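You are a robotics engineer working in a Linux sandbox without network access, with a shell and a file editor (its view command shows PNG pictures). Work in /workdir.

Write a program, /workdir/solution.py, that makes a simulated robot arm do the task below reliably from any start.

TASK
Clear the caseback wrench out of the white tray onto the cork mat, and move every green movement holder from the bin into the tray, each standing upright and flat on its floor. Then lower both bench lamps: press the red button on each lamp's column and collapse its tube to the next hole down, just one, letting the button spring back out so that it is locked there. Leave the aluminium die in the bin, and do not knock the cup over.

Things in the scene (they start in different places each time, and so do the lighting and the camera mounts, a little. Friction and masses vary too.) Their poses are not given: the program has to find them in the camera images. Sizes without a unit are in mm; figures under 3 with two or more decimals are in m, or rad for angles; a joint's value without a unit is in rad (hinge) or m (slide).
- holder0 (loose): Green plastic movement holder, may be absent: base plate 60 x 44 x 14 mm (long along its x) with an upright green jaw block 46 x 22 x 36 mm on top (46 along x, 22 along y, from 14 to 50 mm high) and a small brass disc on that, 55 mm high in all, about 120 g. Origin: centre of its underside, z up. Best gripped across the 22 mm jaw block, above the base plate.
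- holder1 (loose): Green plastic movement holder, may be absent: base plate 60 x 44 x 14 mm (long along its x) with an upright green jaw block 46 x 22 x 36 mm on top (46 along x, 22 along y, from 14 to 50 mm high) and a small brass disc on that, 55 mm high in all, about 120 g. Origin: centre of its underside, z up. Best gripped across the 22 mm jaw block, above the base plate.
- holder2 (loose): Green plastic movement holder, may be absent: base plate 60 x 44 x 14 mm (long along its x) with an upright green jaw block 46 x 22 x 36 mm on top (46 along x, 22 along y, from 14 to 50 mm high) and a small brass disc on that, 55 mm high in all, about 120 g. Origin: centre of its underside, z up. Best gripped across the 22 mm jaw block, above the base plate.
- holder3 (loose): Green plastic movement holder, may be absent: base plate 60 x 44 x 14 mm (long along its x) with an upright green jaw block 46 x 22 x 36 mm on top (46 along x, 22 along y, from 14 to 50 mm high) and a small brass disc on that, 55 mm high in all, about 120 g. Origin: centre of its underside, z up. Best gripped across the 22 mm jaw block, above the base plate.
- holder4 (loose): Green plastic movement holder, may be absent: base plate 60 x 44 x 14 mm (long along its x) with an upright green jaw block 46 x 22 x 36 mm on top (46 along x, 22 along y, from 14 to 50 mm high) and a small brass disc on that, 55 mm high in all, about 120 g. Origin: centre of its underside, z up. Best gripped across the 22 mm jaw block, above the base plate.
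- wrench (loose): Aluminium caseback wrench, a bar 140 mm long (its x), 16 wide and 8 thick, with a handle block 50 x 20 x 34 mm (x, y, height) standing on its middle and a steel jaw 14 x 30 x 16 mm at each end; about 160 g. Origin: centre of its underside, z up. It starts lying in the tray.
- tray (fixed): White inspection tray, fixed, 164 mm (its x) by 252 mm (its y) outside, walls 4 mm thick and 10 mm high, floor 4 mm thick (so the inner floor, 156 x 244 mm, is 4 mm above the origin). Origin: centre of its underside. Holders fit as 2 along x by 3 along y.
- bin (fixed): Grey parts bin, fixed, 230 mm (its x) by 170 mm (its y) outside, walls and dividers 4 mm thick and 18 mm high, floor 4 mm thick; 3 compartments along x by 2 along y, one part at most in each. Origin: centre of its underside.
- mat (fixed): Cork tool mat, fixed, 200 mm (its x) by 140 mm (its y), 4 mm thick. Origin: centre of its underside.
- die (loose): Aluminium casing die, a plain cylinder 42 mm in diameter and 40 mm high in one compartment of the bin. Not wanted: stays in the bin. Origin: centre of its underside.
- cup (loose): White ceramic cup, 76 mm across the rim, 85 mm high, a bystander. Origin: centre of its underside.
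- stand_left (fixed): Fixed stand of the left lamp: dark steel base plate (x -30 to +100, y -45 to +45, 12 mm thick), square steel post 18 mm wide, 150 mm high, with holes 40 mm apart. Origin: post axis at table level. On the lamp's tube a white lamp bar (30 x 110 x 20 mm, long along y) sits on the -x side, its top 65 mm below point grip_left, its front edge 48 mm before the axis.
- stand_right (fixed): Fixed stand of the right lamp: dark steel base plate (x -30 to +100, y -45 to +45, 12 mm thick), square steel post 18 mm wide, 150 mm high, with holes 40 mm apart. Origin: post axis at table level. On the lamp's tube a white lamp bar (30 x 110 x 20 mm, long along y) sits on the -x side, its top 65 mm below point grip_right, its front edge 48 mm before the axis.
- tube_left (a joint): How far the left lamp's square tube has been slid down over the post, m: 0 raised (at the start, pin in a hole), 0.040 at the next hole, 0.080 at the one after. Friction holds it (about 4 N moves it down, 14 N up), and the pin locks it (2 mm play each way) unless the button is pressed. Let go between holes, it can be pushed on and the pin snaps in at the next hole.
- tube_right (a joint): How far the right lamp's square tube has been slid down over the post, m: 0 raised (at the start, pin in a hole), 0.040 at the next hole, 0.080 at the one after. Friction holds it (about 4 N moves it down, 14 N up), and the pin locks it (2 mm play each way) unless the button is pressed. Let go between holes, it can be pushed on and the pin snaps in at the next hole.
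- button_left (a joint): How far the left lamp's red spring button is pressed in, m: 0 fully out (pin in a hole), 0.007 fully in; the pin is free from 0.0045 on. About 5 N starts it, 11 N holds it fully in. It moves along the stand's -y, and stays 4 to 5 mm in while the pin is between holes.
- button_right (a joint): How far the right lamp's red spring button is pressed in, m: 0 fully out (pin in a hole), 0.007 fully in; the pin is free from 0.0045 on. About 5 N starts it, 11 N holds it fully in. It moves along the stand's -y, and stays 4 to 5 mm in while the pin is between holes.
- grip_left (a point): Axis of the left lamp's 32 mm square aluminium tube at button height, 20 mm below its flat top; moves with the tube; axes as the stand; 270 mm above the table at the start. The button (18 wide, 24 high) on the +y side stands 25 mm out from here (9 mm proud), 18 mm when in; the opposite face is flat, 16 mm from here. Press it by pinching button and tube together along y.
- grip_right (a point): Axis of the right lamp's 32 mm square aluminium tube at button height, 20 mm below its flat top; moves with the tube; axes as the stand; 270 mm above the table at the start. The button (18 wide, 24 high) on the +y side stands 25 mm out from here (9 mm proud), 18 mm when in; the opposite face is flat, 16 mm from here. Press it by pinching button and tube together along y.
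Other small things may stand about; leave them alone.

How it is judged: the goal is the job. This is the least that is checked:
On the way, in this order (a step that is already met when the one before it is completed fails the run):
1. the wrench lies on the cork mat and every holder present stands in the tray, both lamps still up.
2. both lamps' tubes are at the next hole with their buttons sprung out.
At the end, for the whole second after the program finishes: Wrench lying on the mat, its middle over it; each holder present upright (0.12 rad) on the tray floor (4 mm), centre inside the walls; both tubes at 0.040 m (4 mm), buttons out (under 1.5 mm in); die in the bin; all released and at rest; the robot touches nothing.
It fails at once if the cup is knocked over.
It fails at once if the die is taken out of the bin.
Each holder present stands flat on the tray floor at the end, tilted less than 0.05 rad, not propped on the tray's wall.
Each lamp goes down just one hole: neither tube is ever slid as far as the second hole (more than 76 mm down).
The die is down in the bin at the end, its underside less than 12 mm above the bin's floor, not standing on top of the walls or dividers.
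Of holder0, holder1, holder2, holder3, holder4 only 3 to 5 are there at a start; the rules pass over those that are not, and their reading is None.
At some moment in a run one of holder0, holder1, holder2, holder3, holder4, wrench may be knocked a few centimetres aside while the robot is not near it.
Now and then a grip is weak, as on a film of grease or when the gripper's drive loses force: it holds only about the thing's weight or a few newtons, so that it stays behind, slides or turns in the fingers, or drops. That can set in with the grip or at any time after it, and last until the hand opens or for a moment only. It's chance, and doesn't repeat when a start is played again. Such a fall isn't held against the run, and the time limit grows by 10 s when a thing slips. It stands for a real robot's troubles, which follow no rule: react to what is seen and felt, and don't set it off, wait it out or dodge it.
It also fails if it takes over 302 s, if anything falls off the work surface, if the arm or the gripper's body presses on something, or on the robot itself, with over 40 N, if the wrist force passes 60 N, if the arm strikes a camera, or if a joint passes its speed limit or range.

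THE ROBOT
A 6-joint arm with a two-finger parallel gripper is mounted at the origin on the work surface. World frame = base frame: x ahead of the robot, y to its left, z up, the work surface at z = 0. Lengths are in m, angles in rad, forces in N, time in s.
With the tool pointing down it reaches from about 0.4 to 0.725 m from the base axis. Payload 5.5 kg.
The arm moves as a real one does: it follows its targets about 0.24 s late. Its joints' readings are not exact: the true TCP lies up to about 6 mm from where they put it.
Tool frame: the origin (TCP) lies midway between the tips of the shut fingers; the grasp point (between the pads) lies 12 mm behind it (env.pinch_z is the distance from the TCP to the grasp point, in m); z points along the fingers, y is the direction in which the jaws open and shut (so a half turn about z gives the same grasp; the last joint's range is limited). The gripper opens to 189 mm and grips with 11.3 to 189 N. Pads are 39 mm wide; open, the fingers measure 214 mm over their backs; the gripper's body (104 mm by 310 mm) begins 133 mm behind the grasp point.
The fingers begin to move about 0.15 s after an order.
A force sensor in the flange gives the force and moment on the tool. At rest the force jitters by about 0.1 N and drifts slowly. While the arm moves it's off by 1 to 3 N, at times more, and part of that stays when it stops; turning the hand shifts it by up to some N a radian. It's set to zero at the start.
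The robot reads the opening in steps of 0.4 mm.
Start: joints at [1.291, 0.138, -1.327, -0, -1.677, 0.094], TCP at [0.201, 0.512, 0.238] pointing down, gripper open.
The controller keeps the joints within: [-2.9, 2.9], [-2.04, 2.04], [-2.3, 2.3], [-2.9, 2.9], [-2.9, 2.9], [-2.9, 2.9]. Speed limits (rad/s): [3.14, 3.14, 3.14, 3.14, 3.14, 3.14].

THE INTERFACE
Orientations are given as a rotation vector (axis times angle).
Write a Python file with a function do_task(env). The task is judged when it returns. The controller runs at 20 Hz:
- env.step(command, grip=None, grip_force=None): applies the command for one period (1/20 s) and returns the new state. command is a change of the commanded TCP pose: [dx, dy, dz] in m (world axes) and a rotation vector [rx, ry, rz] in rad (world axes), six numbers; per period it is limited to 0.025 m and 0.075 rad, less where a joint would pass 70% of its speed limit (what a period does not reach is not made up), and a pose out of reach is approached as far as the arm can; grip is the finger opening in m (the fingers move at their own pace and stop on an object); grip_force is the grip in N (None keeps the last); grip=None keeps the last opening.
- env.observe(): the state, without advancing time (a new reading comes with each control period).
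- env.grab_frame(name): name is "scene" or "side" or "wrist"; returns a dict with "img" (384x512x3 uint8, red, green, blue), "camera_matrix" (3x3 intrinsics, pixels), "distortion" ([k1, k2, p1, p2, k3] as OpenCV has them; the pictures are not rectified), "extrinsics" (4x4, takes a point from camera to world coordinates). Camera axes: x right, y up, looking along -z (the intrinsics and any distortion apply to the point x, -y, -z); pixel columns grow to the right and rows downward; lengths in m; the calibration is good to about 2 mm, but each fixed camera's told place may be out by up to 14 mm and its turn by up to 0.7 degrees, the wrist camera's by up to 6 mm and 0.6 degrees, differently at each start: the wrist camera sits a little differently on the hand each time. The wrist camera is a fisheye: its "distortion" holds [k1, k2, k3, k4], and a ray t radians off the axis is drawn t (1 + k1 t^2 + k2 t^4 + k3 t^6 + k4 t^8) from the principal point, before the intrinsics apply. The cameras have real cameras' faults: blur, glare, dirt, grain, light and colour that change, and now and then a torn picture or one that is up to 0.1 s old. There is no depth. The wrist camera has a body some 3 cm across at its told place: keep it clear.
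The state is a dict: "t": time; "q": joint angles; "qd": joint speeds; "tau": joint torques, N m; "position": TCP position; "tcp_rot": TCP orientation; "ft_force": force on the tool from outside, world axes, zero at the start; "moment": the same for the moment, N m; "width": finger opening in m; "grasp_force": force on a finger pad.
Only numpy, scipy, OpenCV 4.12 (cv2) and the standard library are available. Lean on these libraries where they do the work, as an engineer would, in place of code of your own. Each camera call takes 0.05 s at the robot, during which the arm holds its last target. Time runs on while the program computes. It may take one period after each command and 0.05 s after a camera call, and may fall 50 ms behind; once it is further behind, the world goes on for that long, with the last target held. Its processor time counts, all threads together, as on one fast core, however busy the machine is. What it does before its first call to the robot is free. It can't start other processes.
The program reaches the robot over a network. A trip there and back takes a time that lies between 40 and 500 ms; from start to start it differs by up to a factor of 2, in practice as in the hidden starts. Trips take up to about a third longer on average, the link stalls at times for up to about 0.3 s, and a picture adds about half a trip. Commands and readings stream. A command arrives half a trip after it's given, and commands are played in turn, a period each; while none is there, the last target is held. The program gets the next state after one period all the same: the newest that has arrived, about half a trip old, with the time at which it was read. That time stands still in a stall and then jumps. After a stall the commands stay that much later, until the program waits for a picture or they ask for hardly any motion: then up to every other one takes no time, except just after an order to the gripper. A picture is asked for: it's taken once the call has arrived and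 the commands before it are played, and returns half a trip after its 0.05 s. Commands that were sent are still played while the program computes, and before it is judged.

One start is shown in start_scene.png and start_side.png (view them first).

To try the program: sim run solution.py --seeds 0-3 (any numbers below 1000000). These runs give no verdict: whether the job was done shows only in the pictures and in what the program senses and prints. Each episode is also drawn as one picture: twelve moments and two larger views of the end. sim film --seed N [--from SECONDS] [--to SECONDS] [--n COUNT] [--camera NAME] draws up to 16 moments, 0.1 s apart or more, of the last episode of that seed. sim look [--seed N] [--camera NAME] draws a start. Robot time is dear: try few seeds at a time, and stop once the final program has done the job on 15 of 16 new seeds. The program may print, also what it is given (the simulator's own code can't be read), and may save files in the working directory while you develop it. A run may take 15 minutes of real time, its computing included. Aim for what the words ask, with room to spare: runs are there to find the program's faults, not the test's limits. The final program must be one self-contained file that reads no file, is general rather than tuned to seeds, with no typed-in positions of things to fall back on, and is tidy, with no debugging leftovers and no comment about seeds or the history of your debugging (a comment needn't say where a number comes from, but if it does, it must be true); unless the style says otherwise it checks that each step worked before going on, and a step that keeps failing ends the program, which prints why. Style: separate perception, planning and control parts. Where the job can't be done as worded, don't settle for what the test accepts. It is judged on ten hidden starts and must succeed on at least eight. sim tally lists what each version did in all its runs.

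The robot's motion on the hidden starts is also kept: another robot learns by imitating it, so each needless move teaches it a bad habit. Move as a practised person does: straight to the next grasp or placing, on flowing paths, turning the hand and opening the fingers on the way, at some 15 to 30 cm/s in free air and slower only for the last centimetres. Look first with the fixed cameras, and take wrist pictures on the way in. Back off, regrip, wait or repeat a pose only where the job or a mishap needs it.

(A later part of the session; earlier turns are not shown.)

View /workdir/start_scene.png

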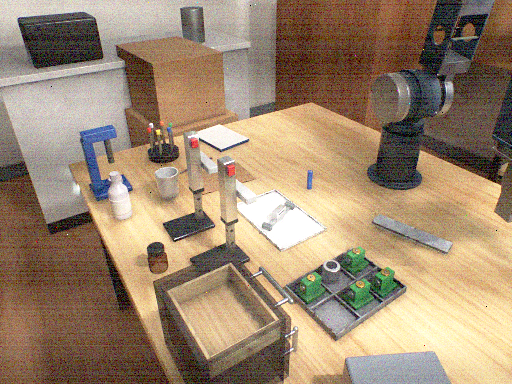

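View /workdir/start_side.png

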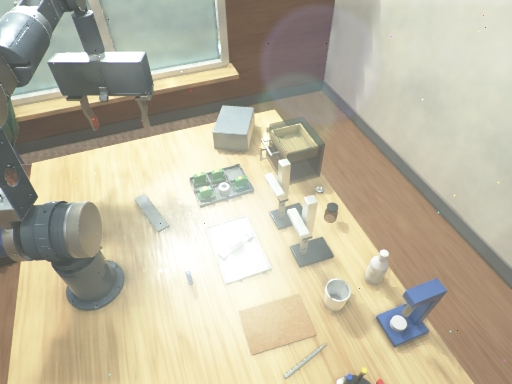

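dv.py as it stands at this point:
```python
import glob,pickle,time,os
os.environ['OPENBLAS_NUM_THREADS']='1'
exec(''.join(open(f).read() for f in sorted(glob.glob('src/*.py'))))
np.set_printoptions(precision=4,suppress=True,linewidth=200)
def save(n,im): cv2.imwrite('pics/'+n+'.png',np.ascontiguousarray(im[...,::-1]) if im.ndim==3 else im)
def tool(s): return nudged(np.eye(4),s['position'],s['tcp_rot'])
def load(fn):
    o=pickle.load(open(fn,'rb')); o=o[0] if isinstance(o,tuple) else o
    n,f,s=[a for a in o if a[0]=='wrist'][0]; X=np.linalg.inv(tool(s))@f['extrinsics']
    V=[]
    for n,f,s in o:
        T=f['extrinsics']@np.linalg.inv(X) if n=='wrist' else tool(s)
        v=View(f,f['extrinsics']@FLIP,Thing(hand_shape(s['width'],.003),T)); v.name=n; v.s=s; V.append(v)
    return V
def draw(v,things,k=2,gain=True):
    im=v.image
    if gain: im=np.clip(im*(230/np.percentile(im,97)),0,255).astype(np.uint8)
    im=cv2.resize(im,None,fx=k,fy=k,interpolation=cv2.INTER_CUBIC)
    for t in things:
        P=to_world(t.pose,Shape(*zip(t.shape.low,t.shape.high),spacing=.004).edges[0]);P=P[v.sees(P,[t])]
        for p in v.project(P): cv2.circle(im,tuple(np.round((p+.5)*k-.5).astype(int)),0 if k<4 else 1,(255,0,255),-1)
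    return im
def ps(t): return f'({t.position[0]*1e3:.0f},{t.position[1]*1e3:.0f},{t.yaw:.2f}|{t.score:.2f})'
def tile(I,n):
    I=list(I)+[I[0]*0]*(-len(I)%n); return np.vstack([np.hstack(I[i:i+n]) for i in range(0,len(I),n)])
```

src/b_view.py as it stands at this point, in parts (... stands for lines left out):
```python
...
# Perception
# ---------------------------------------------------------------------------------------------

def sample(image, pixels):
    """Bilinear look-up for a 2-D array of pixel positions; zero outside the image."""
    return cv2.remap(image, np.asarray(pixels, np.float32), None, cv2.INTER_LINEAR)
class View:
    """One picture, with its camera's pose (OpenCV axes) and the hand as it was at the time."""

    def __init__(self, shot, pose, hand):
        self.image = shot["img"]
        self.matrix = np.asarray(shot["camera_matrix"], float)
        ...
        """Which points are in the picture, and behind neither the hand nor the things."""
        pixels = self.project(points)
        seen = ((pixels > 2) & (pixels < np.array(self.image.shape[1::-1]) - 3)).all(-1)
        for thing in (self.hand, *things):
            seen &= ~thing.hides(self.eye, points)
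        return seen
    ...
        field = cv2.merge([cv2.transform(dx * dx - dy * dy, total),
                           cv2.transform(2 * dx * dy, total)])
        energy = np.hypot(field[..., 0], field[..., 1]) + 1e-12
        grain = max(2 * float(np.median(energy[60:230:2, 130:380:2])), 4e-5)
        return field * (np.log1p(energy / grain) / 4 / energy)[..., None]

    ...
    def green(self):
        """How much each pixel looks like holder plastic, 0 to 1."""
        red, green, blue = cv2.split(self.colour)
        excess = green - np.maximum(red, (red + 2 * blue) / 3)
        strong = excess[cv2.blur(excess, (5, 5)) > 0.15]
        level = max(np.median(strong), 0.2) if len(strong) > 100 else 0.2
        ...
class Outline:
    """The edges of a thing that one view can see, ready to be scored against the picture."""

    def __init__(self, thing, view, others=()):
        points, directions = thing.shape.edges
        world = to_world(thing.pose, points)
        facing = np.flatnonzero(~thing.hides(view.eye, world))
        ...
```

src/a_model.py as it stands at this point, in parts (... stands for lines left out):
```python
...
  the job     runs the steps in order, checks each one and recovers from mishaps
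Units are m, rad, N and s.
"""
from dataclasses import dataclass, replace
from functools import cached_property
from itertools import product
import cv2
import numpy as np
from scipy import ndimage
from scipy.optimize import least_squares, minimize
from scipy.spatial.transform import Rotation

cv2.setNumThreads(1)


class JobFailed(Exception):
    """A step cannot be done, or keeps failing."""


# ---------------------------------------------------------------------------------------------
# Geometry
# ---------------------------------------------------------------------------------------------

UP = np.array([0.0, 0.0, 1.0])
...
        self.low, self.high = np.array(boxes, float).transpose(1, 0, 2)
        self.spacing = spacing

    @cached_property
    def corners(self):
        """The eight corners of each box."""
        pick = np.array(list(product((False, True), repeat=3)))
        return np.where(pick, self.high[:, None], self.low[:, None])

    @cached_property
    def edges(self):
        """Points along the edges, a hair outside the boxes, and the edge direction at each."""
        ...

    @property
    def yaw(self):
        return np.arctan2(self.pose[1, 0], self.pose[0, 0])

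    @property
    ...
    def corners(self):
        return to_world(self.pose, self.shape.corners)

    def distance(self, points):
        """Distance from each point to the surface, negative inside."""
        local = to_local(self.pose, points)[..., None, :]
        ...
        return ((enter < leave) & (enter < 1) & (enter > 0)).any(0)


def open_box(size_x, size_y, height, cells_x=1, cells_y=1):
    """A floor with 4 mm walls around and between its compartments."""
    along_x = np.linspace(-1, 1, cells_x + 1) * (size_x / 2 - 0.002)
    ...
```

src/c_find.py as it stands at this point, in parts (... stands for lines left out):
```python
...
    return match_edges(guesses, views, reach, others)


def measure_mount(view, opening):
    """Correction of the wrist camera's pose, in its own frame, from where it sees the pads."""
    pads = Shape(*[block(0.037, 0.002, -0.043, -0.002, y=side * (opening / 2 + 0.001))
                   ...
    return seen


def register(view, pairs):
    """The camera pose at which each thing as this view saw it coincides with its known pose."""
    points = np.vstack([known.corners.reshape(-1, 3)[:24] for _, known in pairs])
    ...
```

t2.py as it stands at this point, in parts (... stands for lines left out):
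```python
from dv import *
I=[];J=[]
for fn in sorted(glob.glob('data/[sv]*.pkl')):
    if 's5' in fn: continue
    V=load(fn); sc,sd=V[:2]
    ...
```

```bash
cd /workdir; python3 - <<'E'
s=open('src/b_view.py').read()
a=s.index("        excess = green - np.maximum"); b=s.index("    @cached_property\n    def red")
s=s[:a]+'''        tint = green - 0.6 * red - 0.4 * blue
        green = green - np.median(tint[BENCH_PIXELS])
        excess = np.minimum(green - 0.6 * red - 0.4 * blue, 2 * (green - np.maximum(red, blue)) + 0.1)
        level = cv2.blur(cv2.dilate(cv2.blur(excess, (5, 5)), np.ones((9, 9))), (7, 7))
        return np.clip(2.5 * excess / np.clip(level, 0.16, 0.6) - 0.5, 0, 1).astype(np.float32)

'''+s[b:]
s=s.replace("energy[60:230:2, 130:380:2]","energy[BENCH_PIXELS]").replace("def sample(image","BENCH_PIXELS = np.s_[110:230:2, 130:380:2]      # mostly bench top, for each of the cameras\n\n\ndef sample(image")
s=s.replace('''    def __init__(self, thing, view, others=()):
        points, directions = thing.shape.edges''','''    def __init__(self, thing, view, others=()):
        points, directions = thing.shape.edges''')
s=s.replace("        for thing in (self.hand, *things):","        for thing in filter(None, (self.hand, *things)):").replace("def __init__(self, shot, pose, hand):","def __init__(self, shot, pose, hand=None):")
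open('src/b_view.py','w').write(s)
s=open('src/c_find.py').read()
a=s.index("def measure_mount"); b=s.index("def register")
s=s[:a]+'''def find_pads(view, tool, opening):
    """The tool frame as the wrist camera sees it, from the two finger pads."""
    pads = Shape(*[block(0.037, 0.002, -0.047, -0.006, y=side * (opening / 2 + 0.001))
                   for side in (-1, 1)], spacing=0.003)
    guesses = [Thing(pads, nudged(tool, rise * UP)) for rise in span(0.006, 0.003)]
    moves = np.diag([0.001, 0.001, 0.002, 0, 0, 0.005])[[0, 1, 2, 5]]
    return polish_edges(match_edges(guesses, [view], 0.009), [view], moves=moves)


'''+s[b:]
s=s[:s.index("DISC = ")]
s+='''def holder_points(sunk):
    """Corners of base plate, jaw block and brass disc; sunk is how much of the base walls hide."""
    disc = [(0.011 * np.cos(angle), 0.011 * np.sin(angle), height)
            for angle in span(np.pi, np.pi / 5)[1:] for height in (0.050, 0.054)]
    return np.maximum(np.vstack([*HOLDER.corners, disc]), (-1, -1, sunk))


def paint_holder(canvas, view, pose, points, corner=(0, 0), zoom=1, disc=1):
    """Draw a holder's silhouette with ones, and its brass disc, if in front, with the value disc."""
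    pixels = (view.project(to_world(pose, points)) - corner + 0.5) * zoom - 0.5
    pixels = np.round(16 * pixels).astype(np.int32)
    parts = [(pixels[:8], 1), (pixels[8:16], 1)]
    if to_local(pose, view.eye)[2] > 0.05:
        parts.append((pixels[16:], disc))
    for part, value in parts:
        cv2.fillConvexPoly(canvas, cv2.convexHull(part), value, shift=4)
    return canvas


class Silhouette:
    """The green around one place in a view, less what is hidden or belongs to other holders."""

    def __init__(self, view, centre, holders, others, sunk):
        self.view, self.points = view, holder_points(sunk)
        scale = view.matrix[0, 0] / np.linalg.norm(centre - view.eye)
        half = int(0.07 * scale)
        self.zoom = int(np.clip(round(1300 / scale), 1, 5))
        self.corner = np.round(view.project(centre)) - half
        pixels = self.corner + np.indices((2 * half, 2 * half)).T
        seen = view.sees(view.at_height(pixels[::2, ::2], centre[2]), others)
        size = (2 * half * self.zoom,) * 2
        claimed = np.zeros(size, np.float32)
        for holder in holders:
            paint_holder(claimed, view, holder.pose, self.points, self.corner, self.zoom)
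        self.open = cv2.resize(seen.reshape(half, half).astype(np.float32), size) * (1 - claimed)
        self.gain = (2 * cv2.resize(sample(view.green, pixels), size) - 1) * self.open

    def mask(self, pose):
        return paint_holder(np.zeros_like(self.gain), self.view, pose, self.points,
                            self.corner, self.zoom, disc=0)

    def score(self, pose):
        """Green minus other pixels within the silhouette."""
        return float(np.vdot(self.mask(pose), self.gain))

    def area(self, pose):
        return float(np.vdot(self.mask(pose), self.open))

    def visible(self, pose):
        return self.area(pose) / (self.mask(pose).sum() + 1)


def green_gain(pose, silhouettes):
    return sum(silhouette.score(pose) for silhouette in silhouettes)


def fit_holder(pose, silhouettes, moves=2 * PLANAR, effort=25):
    """The holder near a pose; its score is 1 if all of it that can be seen is green."""
    pose, gain = climb(lambda pose: green_gain(pose, silhouettes), pose, moves, effort)
    return Thing(HOLDER, pose, gain / (sum(s.area(pose) for s in silhouettes) + 100))


'''
open('src/c_find.py','w').write(s)
s=open('src/a_model.py').read()
s=s.replace('''    def distance(self, points):''','''    @property
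    def middle(self):
        """Roughly the centre of mass of a loose thing."""
        return to_world(self.pose, 0.02 * UP)

    @property
    def points(self):
        return to_world(self.pose, self.shape.edges[0])

    def room(self, points):
        """How far inside this thing's rectangular footprint the outermost of the points lies."""
        return (self.shape.high.max(0) - np.abs(to_local(self.pose, points)))[..., :2].min()

    def distance(self, points):''')
open('src/a_model.py','w').write(s)
E
cat > src/d_bench.py <<'E'
class Cameras:
    """Takes pictures, and corrects the cameras' told poses by what has been measured."""

    def __init__(self, env):
        self.env = env
        self.poses = {}
        state = env.observe()
        tool = tool_pose(state)
        for _ in range(TRIES):
            shot = env.grab_frame("wrist")
            told = shot["extrinsics"] @ FLIP
            pads = find_pads(View(shot, told), tool, state["width"])
            if pads.score > 0.55:
                break
        self.told_mount = np.linalg.inv(tool) @ told
        self.mount = np.linalg.inv(pads.pose if pads.score > 0.25 else tool) @ told

    def look(self, name):
        shot = self.env.grab_frame(name)
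        state = self.env.observe()
        told = shot["extrinsics"] @ FLIP
        if name == "wrist":
            tool = told @ np.linalg.inv(self.told_mount)
            pose = tool @ self.mount
        else:
            tool, pose = tool_pose(state), self.poses.get(name, told)
        return View(shot, pose, Thing(hand_shape(state["width"], 0.002), tool))

    def look_fixed(self):
        return [self.look(name) for name in FIXED_CAMERAS]

    def adopt(self, fixed_views):
        """Use these views' registered poses for the fixed cameras from now on."""
        self.poses = {name: view.pose for name, view in zip(FIXED_CAMERAS, fixed_views)}


def facing_away(thing):
    """The same half-turn symmetric thing, with its x axis pointing away from the robot."""
    return replace(thing, pose=thing.pose @ frame(yaw=np.pi * (thing.pose[0, 0] < 0)))


class Bench:
    """Where everything is, kept up to date from the pictures."""

    def __init__(self, scene, side):
        self.first_views = [scene, side]
        self.lamps = find_lamps(scene, side)
        self.bin = facing_away(find_fixture("bin", [side, scene], self.lamps))
        self.tray = facing_away(find_fixture("tray", [side, scene], [*self.lamps, self.bin]))
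        self.landmarks = [*self.lamps, self.bin, self.tray]
        self.sightings = [[match_edges(turned(thing, 0.06), [view], 0.045) for thing in self.landmarks]
                          for view in self.first_views]
        for thing, *seen in zip(self.landmarks, *self.sightings):
            if min(fit.score for fit in seen) > 0.15:
                thing.pose = frame(np.mean([fit.position for fit in seen], 0), best_of(seen).yaw)
        self._register(self.landmarks)
        self.mat = find_fixture("mat", [side], self.landmarks)
        self.wrench = self._wrench_in_tray(self.first_views)
        self.holders = []
        self.count_holders(self.first_views)

    @property
    def plausible(self):
        return (len(self.lamps) == 2 and 3 <= len(self.holders) <= 5
                and min(thing.score for thing in [*self.landmarks, self.mat]) > 0.17)

    @property
    def loose(self):
        return [self.wrench, *self.holders]

    def _register(self, trusted):
        for view, sightings in zip(self.first_views, self.sightings):
            pairs = [(seen, known) for seen, known in zip(sightings, self.landmarks)
                     if seen.score > 0.15 and known in trusted]
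            if pairs:
                change = register(view, pairs) @ np.linalg.inv(view.pose)
                for moved in (view, *sightings):
                    moved.pose = change @ moved.pose

    def anchor(self, view):
        """Tie the whole map, and the fixed cameras, to a first wrist view; True if that worked."""
        fits = {thing: match_edges(turned(thing, 0.06), [view], 0.03) for thing in self.landmarks}
        trusted = [thing for thing, fit in fits.items() if fit.score > 0.25]
        if self.tray not in trusted or len(trusted) < 2:
            return False
        side = self.first_views[1]
        rest = [thing for thing in (*self.landmarks, self.mat, *self.loose) if thing not in trusted]
        pixels = [side.project(thing.position) for thing in rest]
        for thing in trusted:
            thing.pose = fits[thing].pose
        self._register(trusted)
        for thing, pixel in zip(rest, pixels):
            thing.pose = frame(side.at_height(pixel, thing.position[2])[0], thing.yaw)
        return True

    def refine(self, fixture, view, reach=0.012):
        """Update a fixed thing from a close wrist view; True if it was seen well."""
        others = [thing for thing in (*self.lamps, *self.loose) if thing is not fixture]
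        fit = match_edges(turned(fixture, 0.04, 0.04), [view], reach, others)
        if fit.score > 0.17:
            fixture.pose = fit.pose
        return fit.score > 0.17

    def lamp_drop(self, lamp, views):
        """How far down a lamp's tube appears to be."""
        drops = np.arange(0, 2.1 * HOLE_PITCH, 0.002)
        tube = Shape(*list(zip(LAMP_UP.low, LAMP_UP.high))[2:])
        shifts = np.array(list(product(span(0.002, 0.002), repeat=2)))
        outlines = [Outline(Thing(tube, nudged(lamp.pose, -HOLE_PITCH * UP)), view) for view in views]
        scores = [sum(outline.scores(nudged(lamp.pose, -drop * UP), shifts).max() for outline in outlines)
                  for drop in drops]
        return drops[np.argmax(scores)]

    def floor_height(self, point):
        return FLOOR * any(thing.room(point) > 0 for thing in (self.tray, self.bin, self.mat))

    # Holders

    def empty_compartments(self):
        """Poses of the bin's compartments that have no holder in them."""
        cells = [self.bin.pose @ frame((x, y, FLOOR))
                 for x, y in product((-0.0753, 0, 0.0753), (-0.0415, 0.0415))]
        return [cell for cell in cells
                if all(np.linalg.norm((h.middle - cell[:3, 3])[:2]) > 0.045 for h in self.holders)]

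    def _silhouettes(self, centre, views, skip=None):
        holders = [holder for holder in self.holders if holder is not skip]
        sunk = 0.008 if self.bin.room(centre) > 0 and centre[2] < 0.05 else 0.0
        return [Silhouette(view, centre, holders, self.lamps, sunk) for view in views]

    def count_holders(self, views):
        """Add a holder for each compartment whose jaw block's place looks green."""
        probes = list(product((-0.017, 0, 0.017), (-0.005, 0.005), (0.024, 0.034)))
        new = []
        for cell in self.empty_compartments():
            points = to_world(cell, probes)
            votes = [sample(view.green, view.project(points)[None]).mean()
                     for view in views if view.sees(points, self.lamps).all()]
            if votes and max(votes) > 0.7 and np.mean(votes) > 0.5:
                new.append(Thing(HOLDER, cell))
        self.holders += new
        for holder in new:
            holder.pose = fit_holder(holder.pose, self._silhouettes(holder.middle, views, holder)).pose

    def sight_holder(self, holder, views):
        """The holder as these views show it near its known place, or None if it is hidden."""
        silhouettes = [silhouette for silhouette in self._silhouettes(holder.middle, views, holder)
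                       if silhouette.visible(holder.pose) > 0.6]
        return fit_holder(holder.pose, silhouettes) if silhouettes else None

    def _stray_green(self, holder, views):
        """The point where the views agree best on green that no other holder accounts for."""
        grid = np.array(list(product(np.arange(0.2, 0.8, 0.008), span(0.6, 0.008), [0.025])))
        votes = np.zeros(len(grid))
        for view in views:
            claimed = np.zeros_like(view.green)
            for other in self.holders:
                if other is not holder:
                    paint_holder(claimed, view, other.pose, holder_points(0))
            stray = view.green * (1 - cv2.dilate(claimed, np.ones((3, 3))))
            blur = 0.012 * view.matrix[0, 0] / np.linalg.norm(view.eye - holder.position)
            pixels = view.project(grid).reshape(-1, len(span(0.6, 0.008)), 2)
            votes += sample(cv2.GaussianBlur(stray, (0, 0), blur), pixels).ravel()
        return grid[np.argmax(votes - 0.5 * np.linalg.norm(grid - holder.position, axis=1))]

    def search_holder(self, holder, views):
        """Find a holder that has moved, whether it stands, leans or lies."""
        centre = self._stray_green(holder, views)
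        silhouettes = self._silhouettes(centre, views, holder)
        floor = self.floor_height(centre)

        def gain(fit):
            return green_gain(fit.pose, silhouettes)

        def fits(pitch, roll, turn):
            poses = [resting(HOLDER, frame(centre, yaw, pitch, roll), centre, floor)
                     for yaw in np.arange(0, turn, np.pi / 4)]
            return sorted((fit_holder(pose, silhouettes, 4 * PLANAR, 15) for pose in poses), key=gain)

        standing = fit_holder(fits(0, 0, np.pi)[-1].pose, silhouettes)
        starts = [standing, *fits(0, 1.87, 2 * np.pi)[-2:], *fits(1.76, 0, 2 * np.pi)[-1:]]
        free = max((fit_holder(fit.pose, silhouettes, SPATIAL, 40) for fit in starts), key=gain)
        walled = min(box.distance(standing.points + 0.002 * UP).min()
                     for box in (self.tray, self.bin)) < -0.001
        return free if gain(free) > (1.06 if walled or free.tilt > 1 else 1.25) * gain(standing) else standing

    # The wrench

    def _wrench_in_tray(self, views):
        centres = to_world(self.tray.pose, [(0, y, FLOOR) for y in (-0.066, 0, 0.066)])
        return find_wrench(views, centres, 0.036, self.lamps)

    def sight_wrench(self, views):
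        """The wrench as these views show it near its known place, or None if it is hidden."""
        others = [*self.lamps, *self.holders]
        views = [view for view in views if view.sees(self.wrench.points, others).mean() > 0.7]
        return match_edges(turned(self.wrench, 0.12), views, 0.015, others) if views else None

    def search_wrench(self, views):
        """Find the wrench around its last known place, on its underside or on its side."""
        others = [*self.lamps, *self.holders]
        centres = [(*(self.wrench.position[:2] + shift), FLOOR)
                   for shift in product((-0.04, 0.04), repeat=2)]
        rough = find_wrench(views, centres, 0.042, others)
        floor = self.floor_height(rough.position)
        fits = [match_edges(turned(Thing(WRENCH, resting(WRENCH, frame(yaw=rough.yaw, roll=roll),
                                                         rough.position, floor)), 0.18),
                            views, 0.03, others) for roll in (0, -1.7, 1.7)]
        best = best_of(fits)
        free = polish_edges(best, views, others, SPATIAL / 2)
        return free if free.score > 1.25 * best.score else best


E
cat > src/e_plan.py <<'E'
# ---------------------------------------------------------------------------------------------
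# Planning
# ---------------------------------------------------------------------------------------------

# The arm's link lengths, fitted to its own joint and TCP readings.
SHOULDER_HEIGHT, SHOULDER_OFFSET, UPPER_ARM, FOREARM, TOOL_LENGTH = 0.2933, 0.0516, 0.3725, 0.4994, 0.4765
JOINT_RANGE = np.array([2.9, 2.04, 2.3, 2.9, 2.9, 2.9])

PINCH = 0.012            # from the TCP back to the grasp point
HOVER = 0.075            # height above a grasp or a placing at which the wrist picture is taken
HAND_BULK = Shape(block(0.106, 0.310, -0.280, -0.145, x=-0.013),        # body
                  block(0.070, 0.044, -0.268, -0.222, x=0.070, y=0.017),  # camera
                  block(0.100, 0.100, -0.480, -0.280), spacing=0.02)    # wrist


def to_vector(pose):
    """A hand pose as x, y, z, yaw, pitch, roll, the angles being zero when it points down."""
    return np.r_[pose[:3, 3], Rotation.from_matrix((pose @ FLIP)[:3, :3]).as_euler("ZYX")]


def to_pose(vector):
    return frame(vector[:3], *vector[3:]) @ FLIP


def joint_angles(vectors):
    """Elbow-up inverse kinematics for rows of hand vectors."""
    tool = Rotation.from_euler("ZYX", vectors[:, 3:]) * Rotation.from_euler("y", np.pi)
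    x, y, z = (vectors[:, :3] - TOOL_LENGTH * tool.apply(UP) - SHOULDER_HEIGHT * UP).T
    radius = np.sqrt(np.maximum(x * x + y * y - SHOULDER_OFFSET ** 2, 1e-6))
    base = np.arctan2(y, x) + np.arctan2(SHOULDER_OFFSET, radius)
    cosine = (radius ** 2 + z * z - UPPER_ARM ** 2 - FOREARM ** 2) / (2 * UPPER_ARM * FOREARM)
    elbow = np.arccos(np.clip(cosine, -1, 1))
    shoulder = np.arctan2(radius, z) - np.arctan2(FOREARM * np.sin(elbow),
                                                  UPPER_ARM + FOREARM * np.cos(elbow))
    forearm = Rotation.from_euler("ZY", np.c_[base, shoulder + elbow])
    return np.c_[base, shoulder, elbow, (forearm.inv() * tool).as_euler("ZYZ")]


def reachable(vectors):
    """Whether all poses keep the joints in range, and elbow and wrist away from straight."""
    joints = joint_angles(np.atleast_2d(vectors))
    return (np.abs(joints) < JOINT_RANGE - 0.05).all() and (joints[:, [2, 4]] > 0.35).all()


def curve(points, count):
    """A smooth path from the first point to the last that rounds the corners between."""
    degree = min(2, len(points) - 1)
    knots = np.r_[[0] * degree, np.linspace(0, 1, len(points) - degree + 1), [1] * degree]
    return BSpline(knots, np.array(points), degree)(np.linspace(0, 1, count))


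@dataclass(frozen=True)
class Grip:
    """A way to hold a thing: grasp point and closing axis in its frame, and the width there."""

    point: tuple
    axis: int
    width: float
    opening: float
    cost: float


GRIPS = {HOLDER: [Grip((0, 0, 0.039), 1, 0.022, 0.058, 0.0), Grip((0, 0, 0.039), 0, 0.046, 0.070, 1.0)],
         WRENCH: [Grip((0, 0, 0.028), 1, 0.020, 0.060, 0.0), Grip((0, 0, 0.032), 0, 0.050, 0.078, 0.9),
                  Grip((0, 0, 0.021), 2, 0.042, 0.075, 0.0)]}


@dataclass(eq=False)
class Transfer:
    """One thing's journey: the hand's pose at the grasp, and the thing's pose at the end."""

    grip: Grip
    grasp: np.ndarray
    in_hand: np.ndarray
    goal: np.ndarray

    @property
    def release(self):
        return self.goal @ np.linalg.inv(self.in_hand)


class Planner:
    """Chooses grasps, places and paths for the bench as it is known."""

    def __init__(self, bench):
        self.bench = bench
        self.die_places = [np.linalg.inv(bench.bin.pose) @ cell for cell in bench.empty_compartments()]

    def in_place(self, thing):
        """Whether a thing is where the job wants it."""
        if thing.shape is WRENCH:
            return self.bench.mat.room(thing.middle) > 0.02
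        return thing.tilt < 0.03 and self.bench.tray.room(thing.corners[0]) > 0.006

    def next_thing(self):
        """The wrench first, then strayed holders, then those in the bin from the tray's side."""
        bench = self.bench
        waiting = [thing for thing in bench.loose if not self.in_place(thing)]
        return min(waiting, default=None, key=lambda thing: (
            thing.shape is HOLDER, bench.bin.room(thing.middle) > 0,
            min(np.linalg.norm(thing.position - lamp.position) for lamp in bench.lamps)))

    def _obstacles(self, skip):
        bench = self.bench
        dies = [Thing(DIE, bench.bin.pose @ place) for place in self.die_places]
        return [thing for thing in (*bench.landmarks, *bench.loose, *dies) if thing is not skip]

    def spare_room(self, pose, opening, skip=None):
        """The hand's least clearance beyond the margin wanted for each part of it."""
        fingers, bulk = Thing(hand_shape(opening), pose), Thing(HAND_BULK, pose)
        points = np.vstack([thing.points for thing in self._obstacles(skip)])
        room = [fingers.corners[..., 2].min() - 0.010, bulk.corners[..., 2].min() - 0.06]
        for part, margin in ((fingers, 0.005), (bulk, 0.022)):
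            low, high = part.shape.low.min(0) - 0.03, part.shape.high.max(0) + 0.03
            local = to_local(pose, points)
            near = ((local > low) & (local < high)).all(1)
            room.append(part.distance(points[near]).min(initial=0.03) - margin)
        return min(room)

    def _load_room(self, thing, pose):
        """Clearance between a thing at a pose and the lamps and the other loose things."""
        load = Thing(thing.shape, pose)
        near = [other for other in self._obstacles(thing) if other.shape not in (TRAY, BIN)
                and np.linalg.norm((other.position - load.position)[:2]) < 0.15]
        return min((other.distance(load.points).min() for other in near), default=1.0)

    def _grasps(self, thing):
        """Hand poses that hold the thing, each with its grip and a cost."""
        toppled = thing.shape is HOLDER and thing.tilt > 0.7
        for grip, sign in product(GRIPS[thing.shape], (1, -1)):
            closing = sign * thing.pose[:3, grip.axis]
            if abs(closing[2]) > 0.55:
                continue
            ahead = np.cross(UP, closing) / np.hypot(*closing[:2])
            level = np.eye(4)
            level[:3] = np.c_[ahead, closing, np.cross(ahead, closing), to_world(thing.pose, grip.point)]
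            for lean, rise in product(span(0.9, 0.15) if toppled else span(0.48, 0.08), (0, 0.005, 0.010)):
                pose = nudged(level @ frame(pitch=lean) @ frame(PINCH * UP), rise * UP)
                yield grip, pose, grip.cost + (0.5 if toppled else 2.5) * abs(lean) + 150 * rise

    def _goals(self, thing):
        """Poses in which the thing may be let go, each with a cost."""
        bench = self.bench
        if thing.shape is WRENCH:
            roll = 0 if thing.tilt < 0.8 else np.copysign(1.65, thing.pose[2, 1])
            for turn in span(np.pi, np.pi / 12)[1:]:
                attitude = frame(yaw=bench.mat.yaw + turn, roll=roll)
                if abs(wrap(turn, np.pi)) < 0.6:
                    yield resting(WRENCH, attitude, bench.mat.position, FLOOR), abs(wrap(turn, np.pi))
            return
        rows = (0.0,) if len(bench.holders) <= 3 else (-0.036, 0.036)
        turns, leans = span(np.pi, np.pi / 2)[1:], [np.zeros(3)]
        if thing.tilt > 0.7:
            axis = np.cross(thing.pose[2, :3], UP)
            turns = span(np.pi, np.pi / 6)[1:]
            leans = [lean * axis / np.linalg.norm(axis) for lean in (0, 0.25, 0.5)]
        for x, y, turn, lean in product(rows, (-0.076, 0, 0.076), turns, leans):
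            attitude = frame(yaw=bench.tray.yaw + turn) @ nudged(np.eye(4), turn=lean)
            pose = resting(HOLDER, attitude, to_world(bench.tray.pose, (x, y, 0)), FLOOR)
            yield pose, x + 2 * y + 0.5 * abs(wrap(turn, np.pi)) + 3 * np.linalg.norm(lean)

    def _choose(self, thing, grasps, held):
        """The cheapest pairing of grasp and goal that leaves room, easing the margins if need be."""
        goals = [(goal, cost) for goal, cost in self._goals(thing) if self._load_room(thing, goal) > 0.005]
        options = []
        for grip, grasp, cost in grasps:
            in_hand = np.linalg.inv(grasp) @ thing.pose
            hand = np.linalg.inv(in_hand)
            for goal, goal_cost in goals:
                release = goal @ hand
                turning = abs(heading(release) - heading(grasp)) + abs(heading(release))
                if release[2, 2] < -0.45:
                    options.append((cost + goal_cost + 0.4 * turning + 2 * (1 + release[2, 2]),
                                    Transfer(grip, grasp, in_hand, goal)))
        options.sort(key=lambda option: option[0])
        known = {}

        def room(pose, opening):
            if pose.tobytes() not in known:
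                vector = to_vector(pose)
                usable = reachable([vector, vector + (0, 0, HOVER, 0, 0, 0)])
                known[pose.tobytes()] = self.spare_room(pose, opening, thing) if usable else -1
            return known[pose.tobytes()]

        for least in (0, -0.004):
            for _, option in options:
                if ((held or room(option.grasp, option.grip.opening) > least)
                        and room(option.release, option.grip.width + RELEASE_GAP) > least):
                    return option
        raise JobFailed("no grasp and free place can be reached without a collision")

    def transfer(self, thing, hand):
        """How to take a thing to its place, starting with the hand at the given pose."""
        grasps = [(grip, pose, cost + 0.4 * abs(heading(pose) - heading(hand)) + 0.3 * abs(heading(pose)))
                  for grip, pose, cost in self._grasps(thing) if abs(heading(pose)) < 2.4]
        return self._choose(thing, grasps, held=False)

    def placing(self, thing, grip, hand):
        """Where to put down a thing that is already in the hand."""
        return self._choose(thing, [(grip, hand, 0.0)], held=True)

    def route(self, start, end, opening, height=0.15, load=None):
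        """Corner points of an arc from one hand pose to another, bent around the lamps if need be."""
        first, last = to_vector(start), to_vector(end)
        in_hand = load and np.linalg.inv(start) @ load.pose

        def room(vector):
            pose = to_pose(vector)
            spare = self.spare_room(pose, opening, load)
            return min(spare, self._load_room(load, pose @ in_hand) - 0.012) if load else spare

        wanted = min(room(first), room(last), 0.001) - 0.003
        tried = []
        for inward, extra in ((0, 0), (0.03, 0), (0, 0.05), (0.06, 0.03), (0.1, 0.03), (0.03, 0.12)):
            up, over = first.copy(), last.copy()
            up[2], over[2] = max(first[2], height + extra), max(last[2], height + extra)
            points = [first, up, over, last]
            if inward:
                for share in (0.25, 0.75):
                    via = up + share * (over - up)
                    via[:2] *= 1 - inward / np.hypot(*via[:2])
                    points.insert(-2, via)
            path = curve(points, 16)
            tried.append((min(map(room, path[1:-1])) if reachable(path[1:]) else -1, points))
            if tried[-1][0] > wanted:
                break
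        spare, points = max(tried, key=lambda attempt: attempt[0])
        if spare < wanted - 0.012:
            raise JobFailed("no clear path for the hand")
        return [to_pose(point) for point in points[1:]]

    @staticmethod
    def lamp_pose(lamp, height, back=0.0, lean=0.2):
        """The hand astride a lamp's column, leaning out so that the elbow stays bent."""
        return lamp.pose @ frame((-back, 0.001, height), pitch=-lean) @ FLIP @ frame(0.02 * UP)


def timed(points, speed, end_speed):
    """Hand vectors, one per period, along the curve: gentle in the bends and slow at the end."""
    path = curve(points, 200)
    joints = np.unwrap(joint_angles(path), axis=0)
    steps = np.diff(path, axis=0)
    lengths = np.max([np.linalg.norm(steps[:, :3], axis=1), 0.25 * np.linalg.norm(steps[:, 3:], axis=1),
                      0.18 * np.abs(np.diff(joints, axis=0)).max(1)], axis=0) + 1e-9
    along = np.r_[0, np.cumsum(lengths)]
    bend = np.linalg.norm(np.diff(steps[:, :3] / lengths[:, None], axis=0), axis=1) / (lengths[1:] + 1e-4)
    limit = np.r_[0, np.clip(np.sqrt(1.5 / (bend + 1e-6)), 0.05, None), 0]
    limit = np.minimum(limit, np.minimum(speed, end_speed + 5 * (along[-1] - along))) ** 2
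    gained = 2 * ACCELERATION * along
    limit = np.minimum.accumulate(limit - gained) + gained
    limit = np.minimum.accumulate((limit + gained)[::-1])[::-1] - gained
    speeds = np.sqrt(np.maximum(limit, 0))
    times = np.r_[0, np.cumsum(2 * lengths / (speeds[1:] + speeds[:-1] + 1e-9))]
    ticks = np.linspace(0, times[-1], int(times[-1] / PERIOD) + 2)[1:]
    return np.transpose([np.interp(ticks, times, column) for column in path.T])


E
cat > src/f_ctl.py <<'E'
# ---------------------------------------------------------------------------------------------
# Control
# ---------------------------------------------------------------------------------------------

class Arm:
    """Streams commands to the robot, and keeps track of the pose it has been told to reach."""

    def __init__(self, env):
        self.env = env
        self.target = tool_pose(self.state)
        self.opening, self.squeeze = self.state["width"], CARRY_FORCE
        self.order = {}
        self.forces = deque([np.zeros(3)], maxlen=3)

    @property
    def state(self):
        return self.env.observe()

    @property
    def force(self):
        return np.mean(self.forces, axis=0)

    def set_fingers(self, opening, squeeze=None):
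        """Order an opening; it goes out with the next command."""
        if opening != self.opening or squeeze not in (None, self.squeeze):
            self.opening, self.squeeze = opening, squeeze or self.squeeze
            self.order = {"grip": self.opening, "grip_force": self.squeeze}

    def step(self, pose=None):
        """Command a pose for one period, or hold the last one."""
        pose = self.target if pose is None else pose
        turn = Rotation.from_matrix(pose[:3, :3] @ self.target[:3, :3].T).as_rotvec()
        state = self.env.step(np.r_[pose[:3, 3] - self.target[:3, 3], turn], **self.order)
        self.target, self.order = pose, {}
        self.forces.append(state["ft_force"])
        return state

    def wait(self, done, limit):
        """Hold still until the state meets a condition; False if the time limit passes first."""
        return any(done(self.step()) for _ in range(round(limit / PERIOD)))

    def settle(self, within=0.002):
        """Let the arm catch up with its target."""
        def arrived(state):
            return np.linalg.norm(state["position"] - self.target[:3, 3]) < within

        if not arrived(self.state) and not self.wait(arrived, 1.5):
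            self.target = self.target.copy()

    def halt(self):
        """Take back the part of the command that the arm has not yet carried out."""
        start, end = to_vector(self.target), to_vector(tool_pose(self.state))
        count = int(max(np.linalg.norm((end - start)[:3]) / 0.02,
                        np.linalg.norm((end - start)[3:]) / 0.05)) + 1
        for vector in np.linspace(start, end, count + 1)[1:]:
            self.step(to_pose(vector))

    def move(self, poses, speed=FREE_SPEED, end_speed=0.1, stop=None):
        """Flow through the poses to the last; False if the stop condition cut the move short."""
        for vector in timed([to_vector(pose) for pose in (self.target, *poses)], speed, end_speed):
            state = self.step(to_pose(vector))
            if stop and stop(state):
                return False
        return True

    def approach(self, poses, speed=0.2, end_speed=0.025, limit=9.0):
        """Move in, but stop at a touch; True if the last pose was reached."""
        rest = self.force
        reached = self.move(poses, speed, end_speed,
                            lambda state: np.linalg.norm(state["ft_force"] - rest) > limit)
        if not reached:
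            self.halt()
        return reached

    def grasp(self, width, squeeze):
        """Close the fingers; True if they stop at about the expected width."""
        self.set_fingers(0.0, squeeze)
        start = self.state
        history = deque([start], maxlen=3)

        def stopped(state):
            if state["t"] > history[-1]["t"]:
                history.append(state)
            closed = state["width"] < start["width"] - 0.003 or state["grasp_force"] > 5
            return closed and len(history) == 3 and history[0]["width"] - state["width"] < 0.001

        self.wait(stopped, 2.0)
        return abs(self.state["width"] - width) < 0.005

    def release(self, opening):
        """Open the fingers, and wait until they have let go."""
        held = self.state["width"]
        self.set_fingers(opening)
        self.wait(lambda state: state["width"] > min(held + 0.001, opening - 0.002), 1.5)

    def slide(self, drop, rest):
        """Lower a gripped tube while yielding sideways to it; False if it does not give way."""
        base, offset = self.target, 0.0
        sideways = base[:3, 1]
        end = to_vector(nudged(base, -drop * UP))
        path = [*[to_vector(base)] * 8, *timed([to_vector(base), end], 0.05, 0.02), *[end] * 10]
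        for vector in path:
            force = self.state["ft_force"] - rest
            if force[2] > 25:
                self.halt()
                return False
            offset += np.clip(force @ sideways * 1e-5, -3e-4, 3e-4)
            self.step(nudged(to_pose(vector), offset * sideways))
        return True


E
cat > src/g_job.py <<'E'
# ---------------------------------------------------------------------------------------------
# The job
# ---------------------------------------------------------------------------------------------

def raised(pose, height):
    return nudged(pose, height * UP)


class Job:
    """Runs the steps in order, checking each."""

    def __init__(self, env):
        self.arm, self.cameras = Arm(env), Cameras(env)
        for _ in range(TRIES):
            self.bench = Bench(*self.cameras.look_fixed())
            if self.bench.plausible:
                break
        if len(self.bench.lamps) < 2:
            raise JobFailed("the fixed cameras do not show two lamps")
        self.planner = Planner(self.bench)
        self.attempts = Counter()

    def run(self):
        view = self.first_look()
        self.tidy(view)
        for lamp in self.bench.lamps:
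            self.lower_lamp(lamp)
        self.arm.move([raised(self.arm.target, 0.08)])
        self.arm.settle()
        views = self.cameras.look_fixed()
        print([self.bench.lamp_drop(l, views) for l in self.bench.lamps], self.review(views), self.planner.next_thing())

    def travel(self, pose, opening, height=0.15):
        """Take the empty hand to a pose, setting the fingers on the way, and look from there."""
        arm = self.arm
        if np.linalg.norm((pose - arm.target)[:2, 3]) < 0.04:
            height = 0.0
        start = arm.target[2, 3]

        def open_when_clear(_):
            if arm.target[2, 3] > min(start + 0.06, 0.09):
                arm.set_fingers(opening)

        arm.move(self.planner.route(arm.target, pose, min(opening, arm.opening), height), stop=open_when_clear)
        arm.set_fingers(opening)
        return self.glance()

    def glance(self):
        self.arm.settle(0.012)
        return self.cameras.look("wrist")

    def first_look(self):
        """Go in above the wrench, high enough to clear the lamps, and anchor the map from there."""
        plan = self.planner.transfer(self.bench.wrench, self.arm.target)
        vector = to_vector(plan.grasp)
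        vector[2:4] = 0.17, np.clip(vector[3], -0.8, 0.8)
        view = self.travel(to_pose(vector), plan.grip.opening, 0.21)
        for _ in range(TRIES):
            if self.bench.anchor(view):
                self.cameras.adopt(self.bench.first_views)
                return view
            view = self.cameras.look("wrist")
        raise JobFailed("the wrist camera does not show the tray where the fixed cameras do")

    def review(self, views, target=None, held=None):
        """Check the loose things against new pictures and look again for any that have moved."""
        moved = self.bench.track(views, target, held)
        if moved:
            self.search(moved)
        return moved

    def search(self, things):
        self.arm.settle()
        views = [*self.cameras.look_fixed(), self.cameras.look("wrist")]
        for thing in things:
            self.bench.search(thing, views)

    def tidy(self, view=None):
        """Move things until the wrench is on the mat and every holder stands in the tray."""
        while thing := self.planner.next_thing():
            self.attempts[thing] += 1
            if self.attempts[thing] > 6:
                raise JobFailed("a part is still not in its place after six attempts")
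            plan = self.pick(thing, view)
            view = None
            if plan:
                self.place(thing, plan)

    def pick(self, thing, view):
        """Grasp a thing; the plan if that worked."""
        arm, planner = self.arm, self.planner
        if view is None:
            plan = planner.transfer(thing, arm.target)
            view = self.travel(raised(plan.grasp, HOVER), plan.grip.opening)
        self.review([view], target=thing)
        if planner.in_place(thing):
            return None
        plan = planner.transfer(thing, arm.target)
        arm.set_fingers(plan.grip.opening)
        if (arm.approach(planner.descent(arm.target, plan.grasp, plan.grip.opening, thing))
                and arm.grasp(plan.grip.width, CARRY_FORCE)):
            return plan
        arm.release(plan.grip.opening)
        arm.move([raised(arm.target, HOVER)])
        self.search([thing])
        return None

    def place(self, thing, plan):
        """Carry a grasped thing to its place and set it down; look for it if it is lost."""
        arm, bench, planner = self.arm, self.bench, self.planner

        def lost(state):
            return state["width"] < plan.grip.width - 0.006

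        route = planner.route(arm.target, raised(plan.release, HOVER), plan.grip.width, load=thing)
        if arm.move(route, stop=lost):
            view = self.glance()
            thing.pose = arm.target @ plan.in_hand
            if not lost(arm.state):
                bench.refine_destination(thing, view)
                self.review([view], held=thing)
                plan = planner.placing(thing, plan.grip, arm.target)
                arm.approach(planner.descent(arm.target, plan.release, plan.grip.width, thing),
                             end_speed=0.015, limit=6)
                arm.settle(0.004)
        if not lost(arm.state):
            arm.release(plan.grip.width + RELEASE_GAP)
            thing.pose = plan.goal
            if thing.tilt < 0.03 and np.linalg.norm((arm.target - plan.release)[:3, 3]) < 0.006:
                return
        else:
            thing.pose = tool_pose(arm.state) @ plan.in_hand
            arm.set_fingers(plan.grip.opening)
        arm.move([raised(arm.target, max(0.0, 0.13 - arm.target[2, 3]))])
        self.search([thing])

    def lower_lamp(self, lamp):
        arm, bench, planner = self.arm, self.bench, self.planner
        if lamp is bench.lamps[0]:
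            view = self.travel(planner.lamp_pose(lamp, GRIP_HEIGHT, 0.17, 0.0), 0.08, 0.2)
            self.review([view])
        else:
            view = self.travel(planner.lamp_pose(lamp, GRIP_HEIGHT + 0.06, 0.04), 0.08, 0.32)
        print('refine', bench.refine(lamp, view))
        pinch = planner.lamp_pose(lamp, GRIP_HEIGHT)
        arm.approach([planner.lamp_pose(lamp, GRIP_HEIGHT + 0.01, 0.03), pinch])
        arm.settle(0.001)
        self.cameras.look("wrist")
        rest = arm.force
        print(arm.grasp(0.034, 20))
        print(arm.slide(HOLE_PITCH, rest))
        self.cameras.look("wrist")
        arm.set_fingers(0.045)
        arm.wait(lambda s: False, 1.0)
        arm.release(0.08)
        lamp.shape = LAMP_DOWN


def do_task(env):
    try:
        Job(env).run()
    except JobFailed as reason:
        print("Stopped:", reason)
E
python3 - <<'E'
def rep(f,a,b):
    s=open(f).read(); assert a in s,(f,a); open(f,'w').write(s.replace(a,b,1))
rep('src/a_model.py',"from dataclasses","from collections import Counter, deque\nfrom dataclasses")
rep('src/a_model.py',"from scipy.optimize","from scipy.interpolate import BSpline\nfrom scipy.optimize")
rep('src/a_model.py',"cv2.setNumThreads(1)\n","""cv2.setNumThreads(1)

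PERIOD = 0.05
FREE_SPEED = 0.28
ACCELERATION = 0.7
CARRY_FORCE = 18.0       # firm, yet a part slides in the fingers before the wrist is overloaded
RELEASE_GAP = 0.022      # how much wider than a part the fingers open to let it go
TRIES = 3
FIXED_CAMERAS = ("scene", "side")
""")
rep('src/a_model.py',"def wrap(",'''def heading(pose):
    return math.atan2(pose[1, 0], pose[0, 0])


def tool_pose(state):
    return nudged(np.eye(4), state["position"], state["tcp_rot"])


def wrap(''')
rep('src/a_model.py',"from collections","import math\nfrom collections")
rep('src/a_model.py',"np.arctan2(self.pose[1, 0], self.pose[0, 0])","heading(self.pose)")
rep('src/a_model.py',"def open_box",'''def resting(shape, attitude, place, floor):
    """The pose with the given attitude whose middle is over a place and which touches a floor."""
    thing = Thing(shape, attitude)
    return nudged(attitude, (*(place - thing.middle)[:2], floor - thing.corners[..., 2].min()))


def open_box''')
rep('src/d_bench.py',"    def lamp_drop",'''    def refine_destination(self, thing, view):
        """Update the tray or the mat, whichever a thing is being taken to."""
        if thing.shape is HOLDER:
            self.refine(self.tray, view, 0.006)
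        elif not self.refine(self.mat, view, 0.024):
            found = find_fixture("mat", [view], self.landmarks)
            self.mat = best_of([self.mat, found])

    def track(self, views, target=None, held=None):
        """The loose things that are not where they were; the target's pose is refined as well."""
        moved = []
        for thing in self.loose:
            if thing is held or (held and self.bin.room(thing.position) > 0):
                continue
            wrench = thing is self.wrench
            fit = self.sight_wrench(views) if wrench else self.sight_holder(thing, views)
            if fit is None:
                continue
            shift = np.linalg.norm(fit.position - thing.position)
            if fit.score < (0.14 if wrench else 0.4) or shift > (0.02 if wrench else 0.009):
                moved.append(thing)
            elif thing is target:
                thing.pose = fit.pose
        return moved

    def search(self, thing, views):
        """Find a loose thing again after it has moved."""
        fit = self.search_wrench(views) if thing is self.wrench else self.search_holder(thing, views)
        thing.pose, thing.score = fit.pose, fit.score

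    def lamp_drop''')
rep('src/e_plan.py',"    @staticmethod\n    def lamp_pose",'''    def descent(self, start, end, opening, thing):
        """Corner points from a hover down to a pose, lining up while still high."""
        return [nudged(end, (start - end)[2, 3] * share * UP) for share in (0.85, 0.4, 0)]

    @staticmethod
    def lamp_pose''')
E
cat > wrap.py <<'E'

# ---- dev wrapper ----
import pickle as _pk, traceback as _tb
class _Env:
    def __init__(s,e): s.e=e; s.frames=[]; s.log=[]; s.ev=[]; s.g=None
    def observe(s): return s.e.observe()
    def step(s,c,**k):
        k=_hook(s,k); s.g=k.get('grip',s.g)
        st=s.e.step(c,**k); s.log.append((np.array(c),s.g,st)); return st
    def grab_frame(s,n):
        f=s.e.grab_frame(n); s.frames.append((n,f,s.e.observe())); return f
def _hook(s,k): return k
def _f(x):
    if isinstance(x,Thing): return f"{ {HOLDER:'H',WRENCH:'W',TRAY:'T',MAT:'M',BIN:'B'}.get(x.shape,'L')}({x.position[0]*1e3:.1f},{x.position[1]*1e3:.1f},{x.position[2]*1e3:.0f} y{x.yaw:.2f} t{x.tilt:.2f}|{x.score:.2f})"
    if isinstance(x,Transfer): return f"ax{x.grip.axis} {to_vector(x.grasp).round(3).tolist()}->{to_vector(x.release).round(3).tolist()}"
    if isinstance(x,(list,tuple)): return '['+' '.join(map(_f,x))+']'
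    if isinstance(x,(View,np.ndarray)): return ''
    if isinstance(x,float): return f'{x:.4f}'
    return str(x)
def _trace(c,n):
    o=getattr(c,n,None)
    if o is None: return
    def w(self,*a,**k):
        import time; t0=time.process_time(); pre=_f(a); r=o(self,*a,**k)
        _E.ev.append(f"{_E.observe()['t']:.2f} f{len(_E.frames)-1} {c.__name__}.{n} {pre} => {_f(r)} {_f(a) if n in('refine','search') else ''} cpu{time.process_time()-t0:.2f}"); return r
    setattr(c,n,w)
for _c,_ns in ((Bench,'anchor refine sight_holder sight_wrench search lamp_drop sight_held'),(Planner,'transfer placing route'),(Arm,'grasp approach slide halt press_down button_is_out'),(Job,'pick place lower_lamp')):
    for _n in _ns.split(): _trace(_c,_n)
def do_task(env):
    global _E
    _E=_Env(env); j=Job.__new__(Job)
    try:
        j.__init__(_E); b=j.bench; _E.ev.append('start '+_f([*b.landmarks,b.mat,*b.loose])); j.run(); print('DONE')
    except JobFailed as r: print('Stopped:',r)
    except Exception: print(_tb.format_exc()[-1500:])
    finally:
        tag=int(_E.frames[1][1]['extrinsics'][0,3]*1e7); b=j.bench
        _E.ev.append('end '+_f([*b.landmarks,b.mat,*b.loose]))
        print('TAG',tag,'holders',len(b.holders),'picks',sum('Job.pick' in e for e in _E.ev),'searches',sum('Bench.search' in e for e in _E.ev),'halts',sum('Arm.halt' in e for e in _E.ev))
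        _pk.dump((_E.frames,_E.log,_E.ev,dict(mount=j.cameras.mount,told=j.cameras.told_mount,poses=j.cameras.poses,things=[(_f(t)[0],t.pose) for t in [*b.landmarks,b.mat,*b.loose]])),open(f'data/tmp_{tag}.pkl','wb'))
E
cat > go.sh <<'E'
#!/bin/bash
# usage: go.sh seeds [extra hook file]
cd /workdir; cat src/*.py > solution.py; cat solution.py wrap.py $2 > trial.py
sim run trial.py --seeds $1 > last.txt; cat last.txt
python3 - <<'P'
import re,os
seed=None
for l in open('last.txt'):
    m=re.match(r'seed (\d+):',l)
    if m: seed=m[1]
    m=re.search(r'TAG (\d+)',l)
    if m: os.rename(f'data/tmp_{m[1]}.pkl',f'data/r{seed}.pkl')
P
E
cat > ev.py <<'E'
import pickle,sys
print('\n'.join(pickle.load(open(f'data/r{sys.argv[1]}.pkl','rb'))[2]))
E
chmod +x go.sh
cat > t4.py <<'E'
from dv import *
exec(open('wrap.py').read().split('def _trace')[0])
for fn in sorted(glob.glob('data/[sv]*.pkl')):
    if 's5' in fn: continue
    V=load(fn); t0=time.time(); b=Bench(*V[:2]); print(fn,b.plausible,round(time.time()-t0,2),_f([*b.landmarks,b.mat,*b.loose]))
    p=Planner(b); hand=tool(V[0].s)
    while th:=p.next_thing():
        try:
            t0=time.time(); tr=p.transfer(th,hand); t1=time.time()
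            r0=p.route(hand,raised(tr.grasp,HOVER),.044); r=p.route(tr.grasp,raised(tr.release,HOVER),tr.grip.width,load=th)
            print('   ',_f(tr),len(r0),len(r),r[0][2,3],round(t1-t0,2),round(time.time()-t1,2),len(timed([to_vector(x) for x in [tr.grasp]+r],.28,.1))/20)
        except JobFailed as e: print('   FAIL',e,_f(th)); b.holders.remove(th); continue
        th.pose=tr.goal; hand=tr.release
E
python3 t4.py
```

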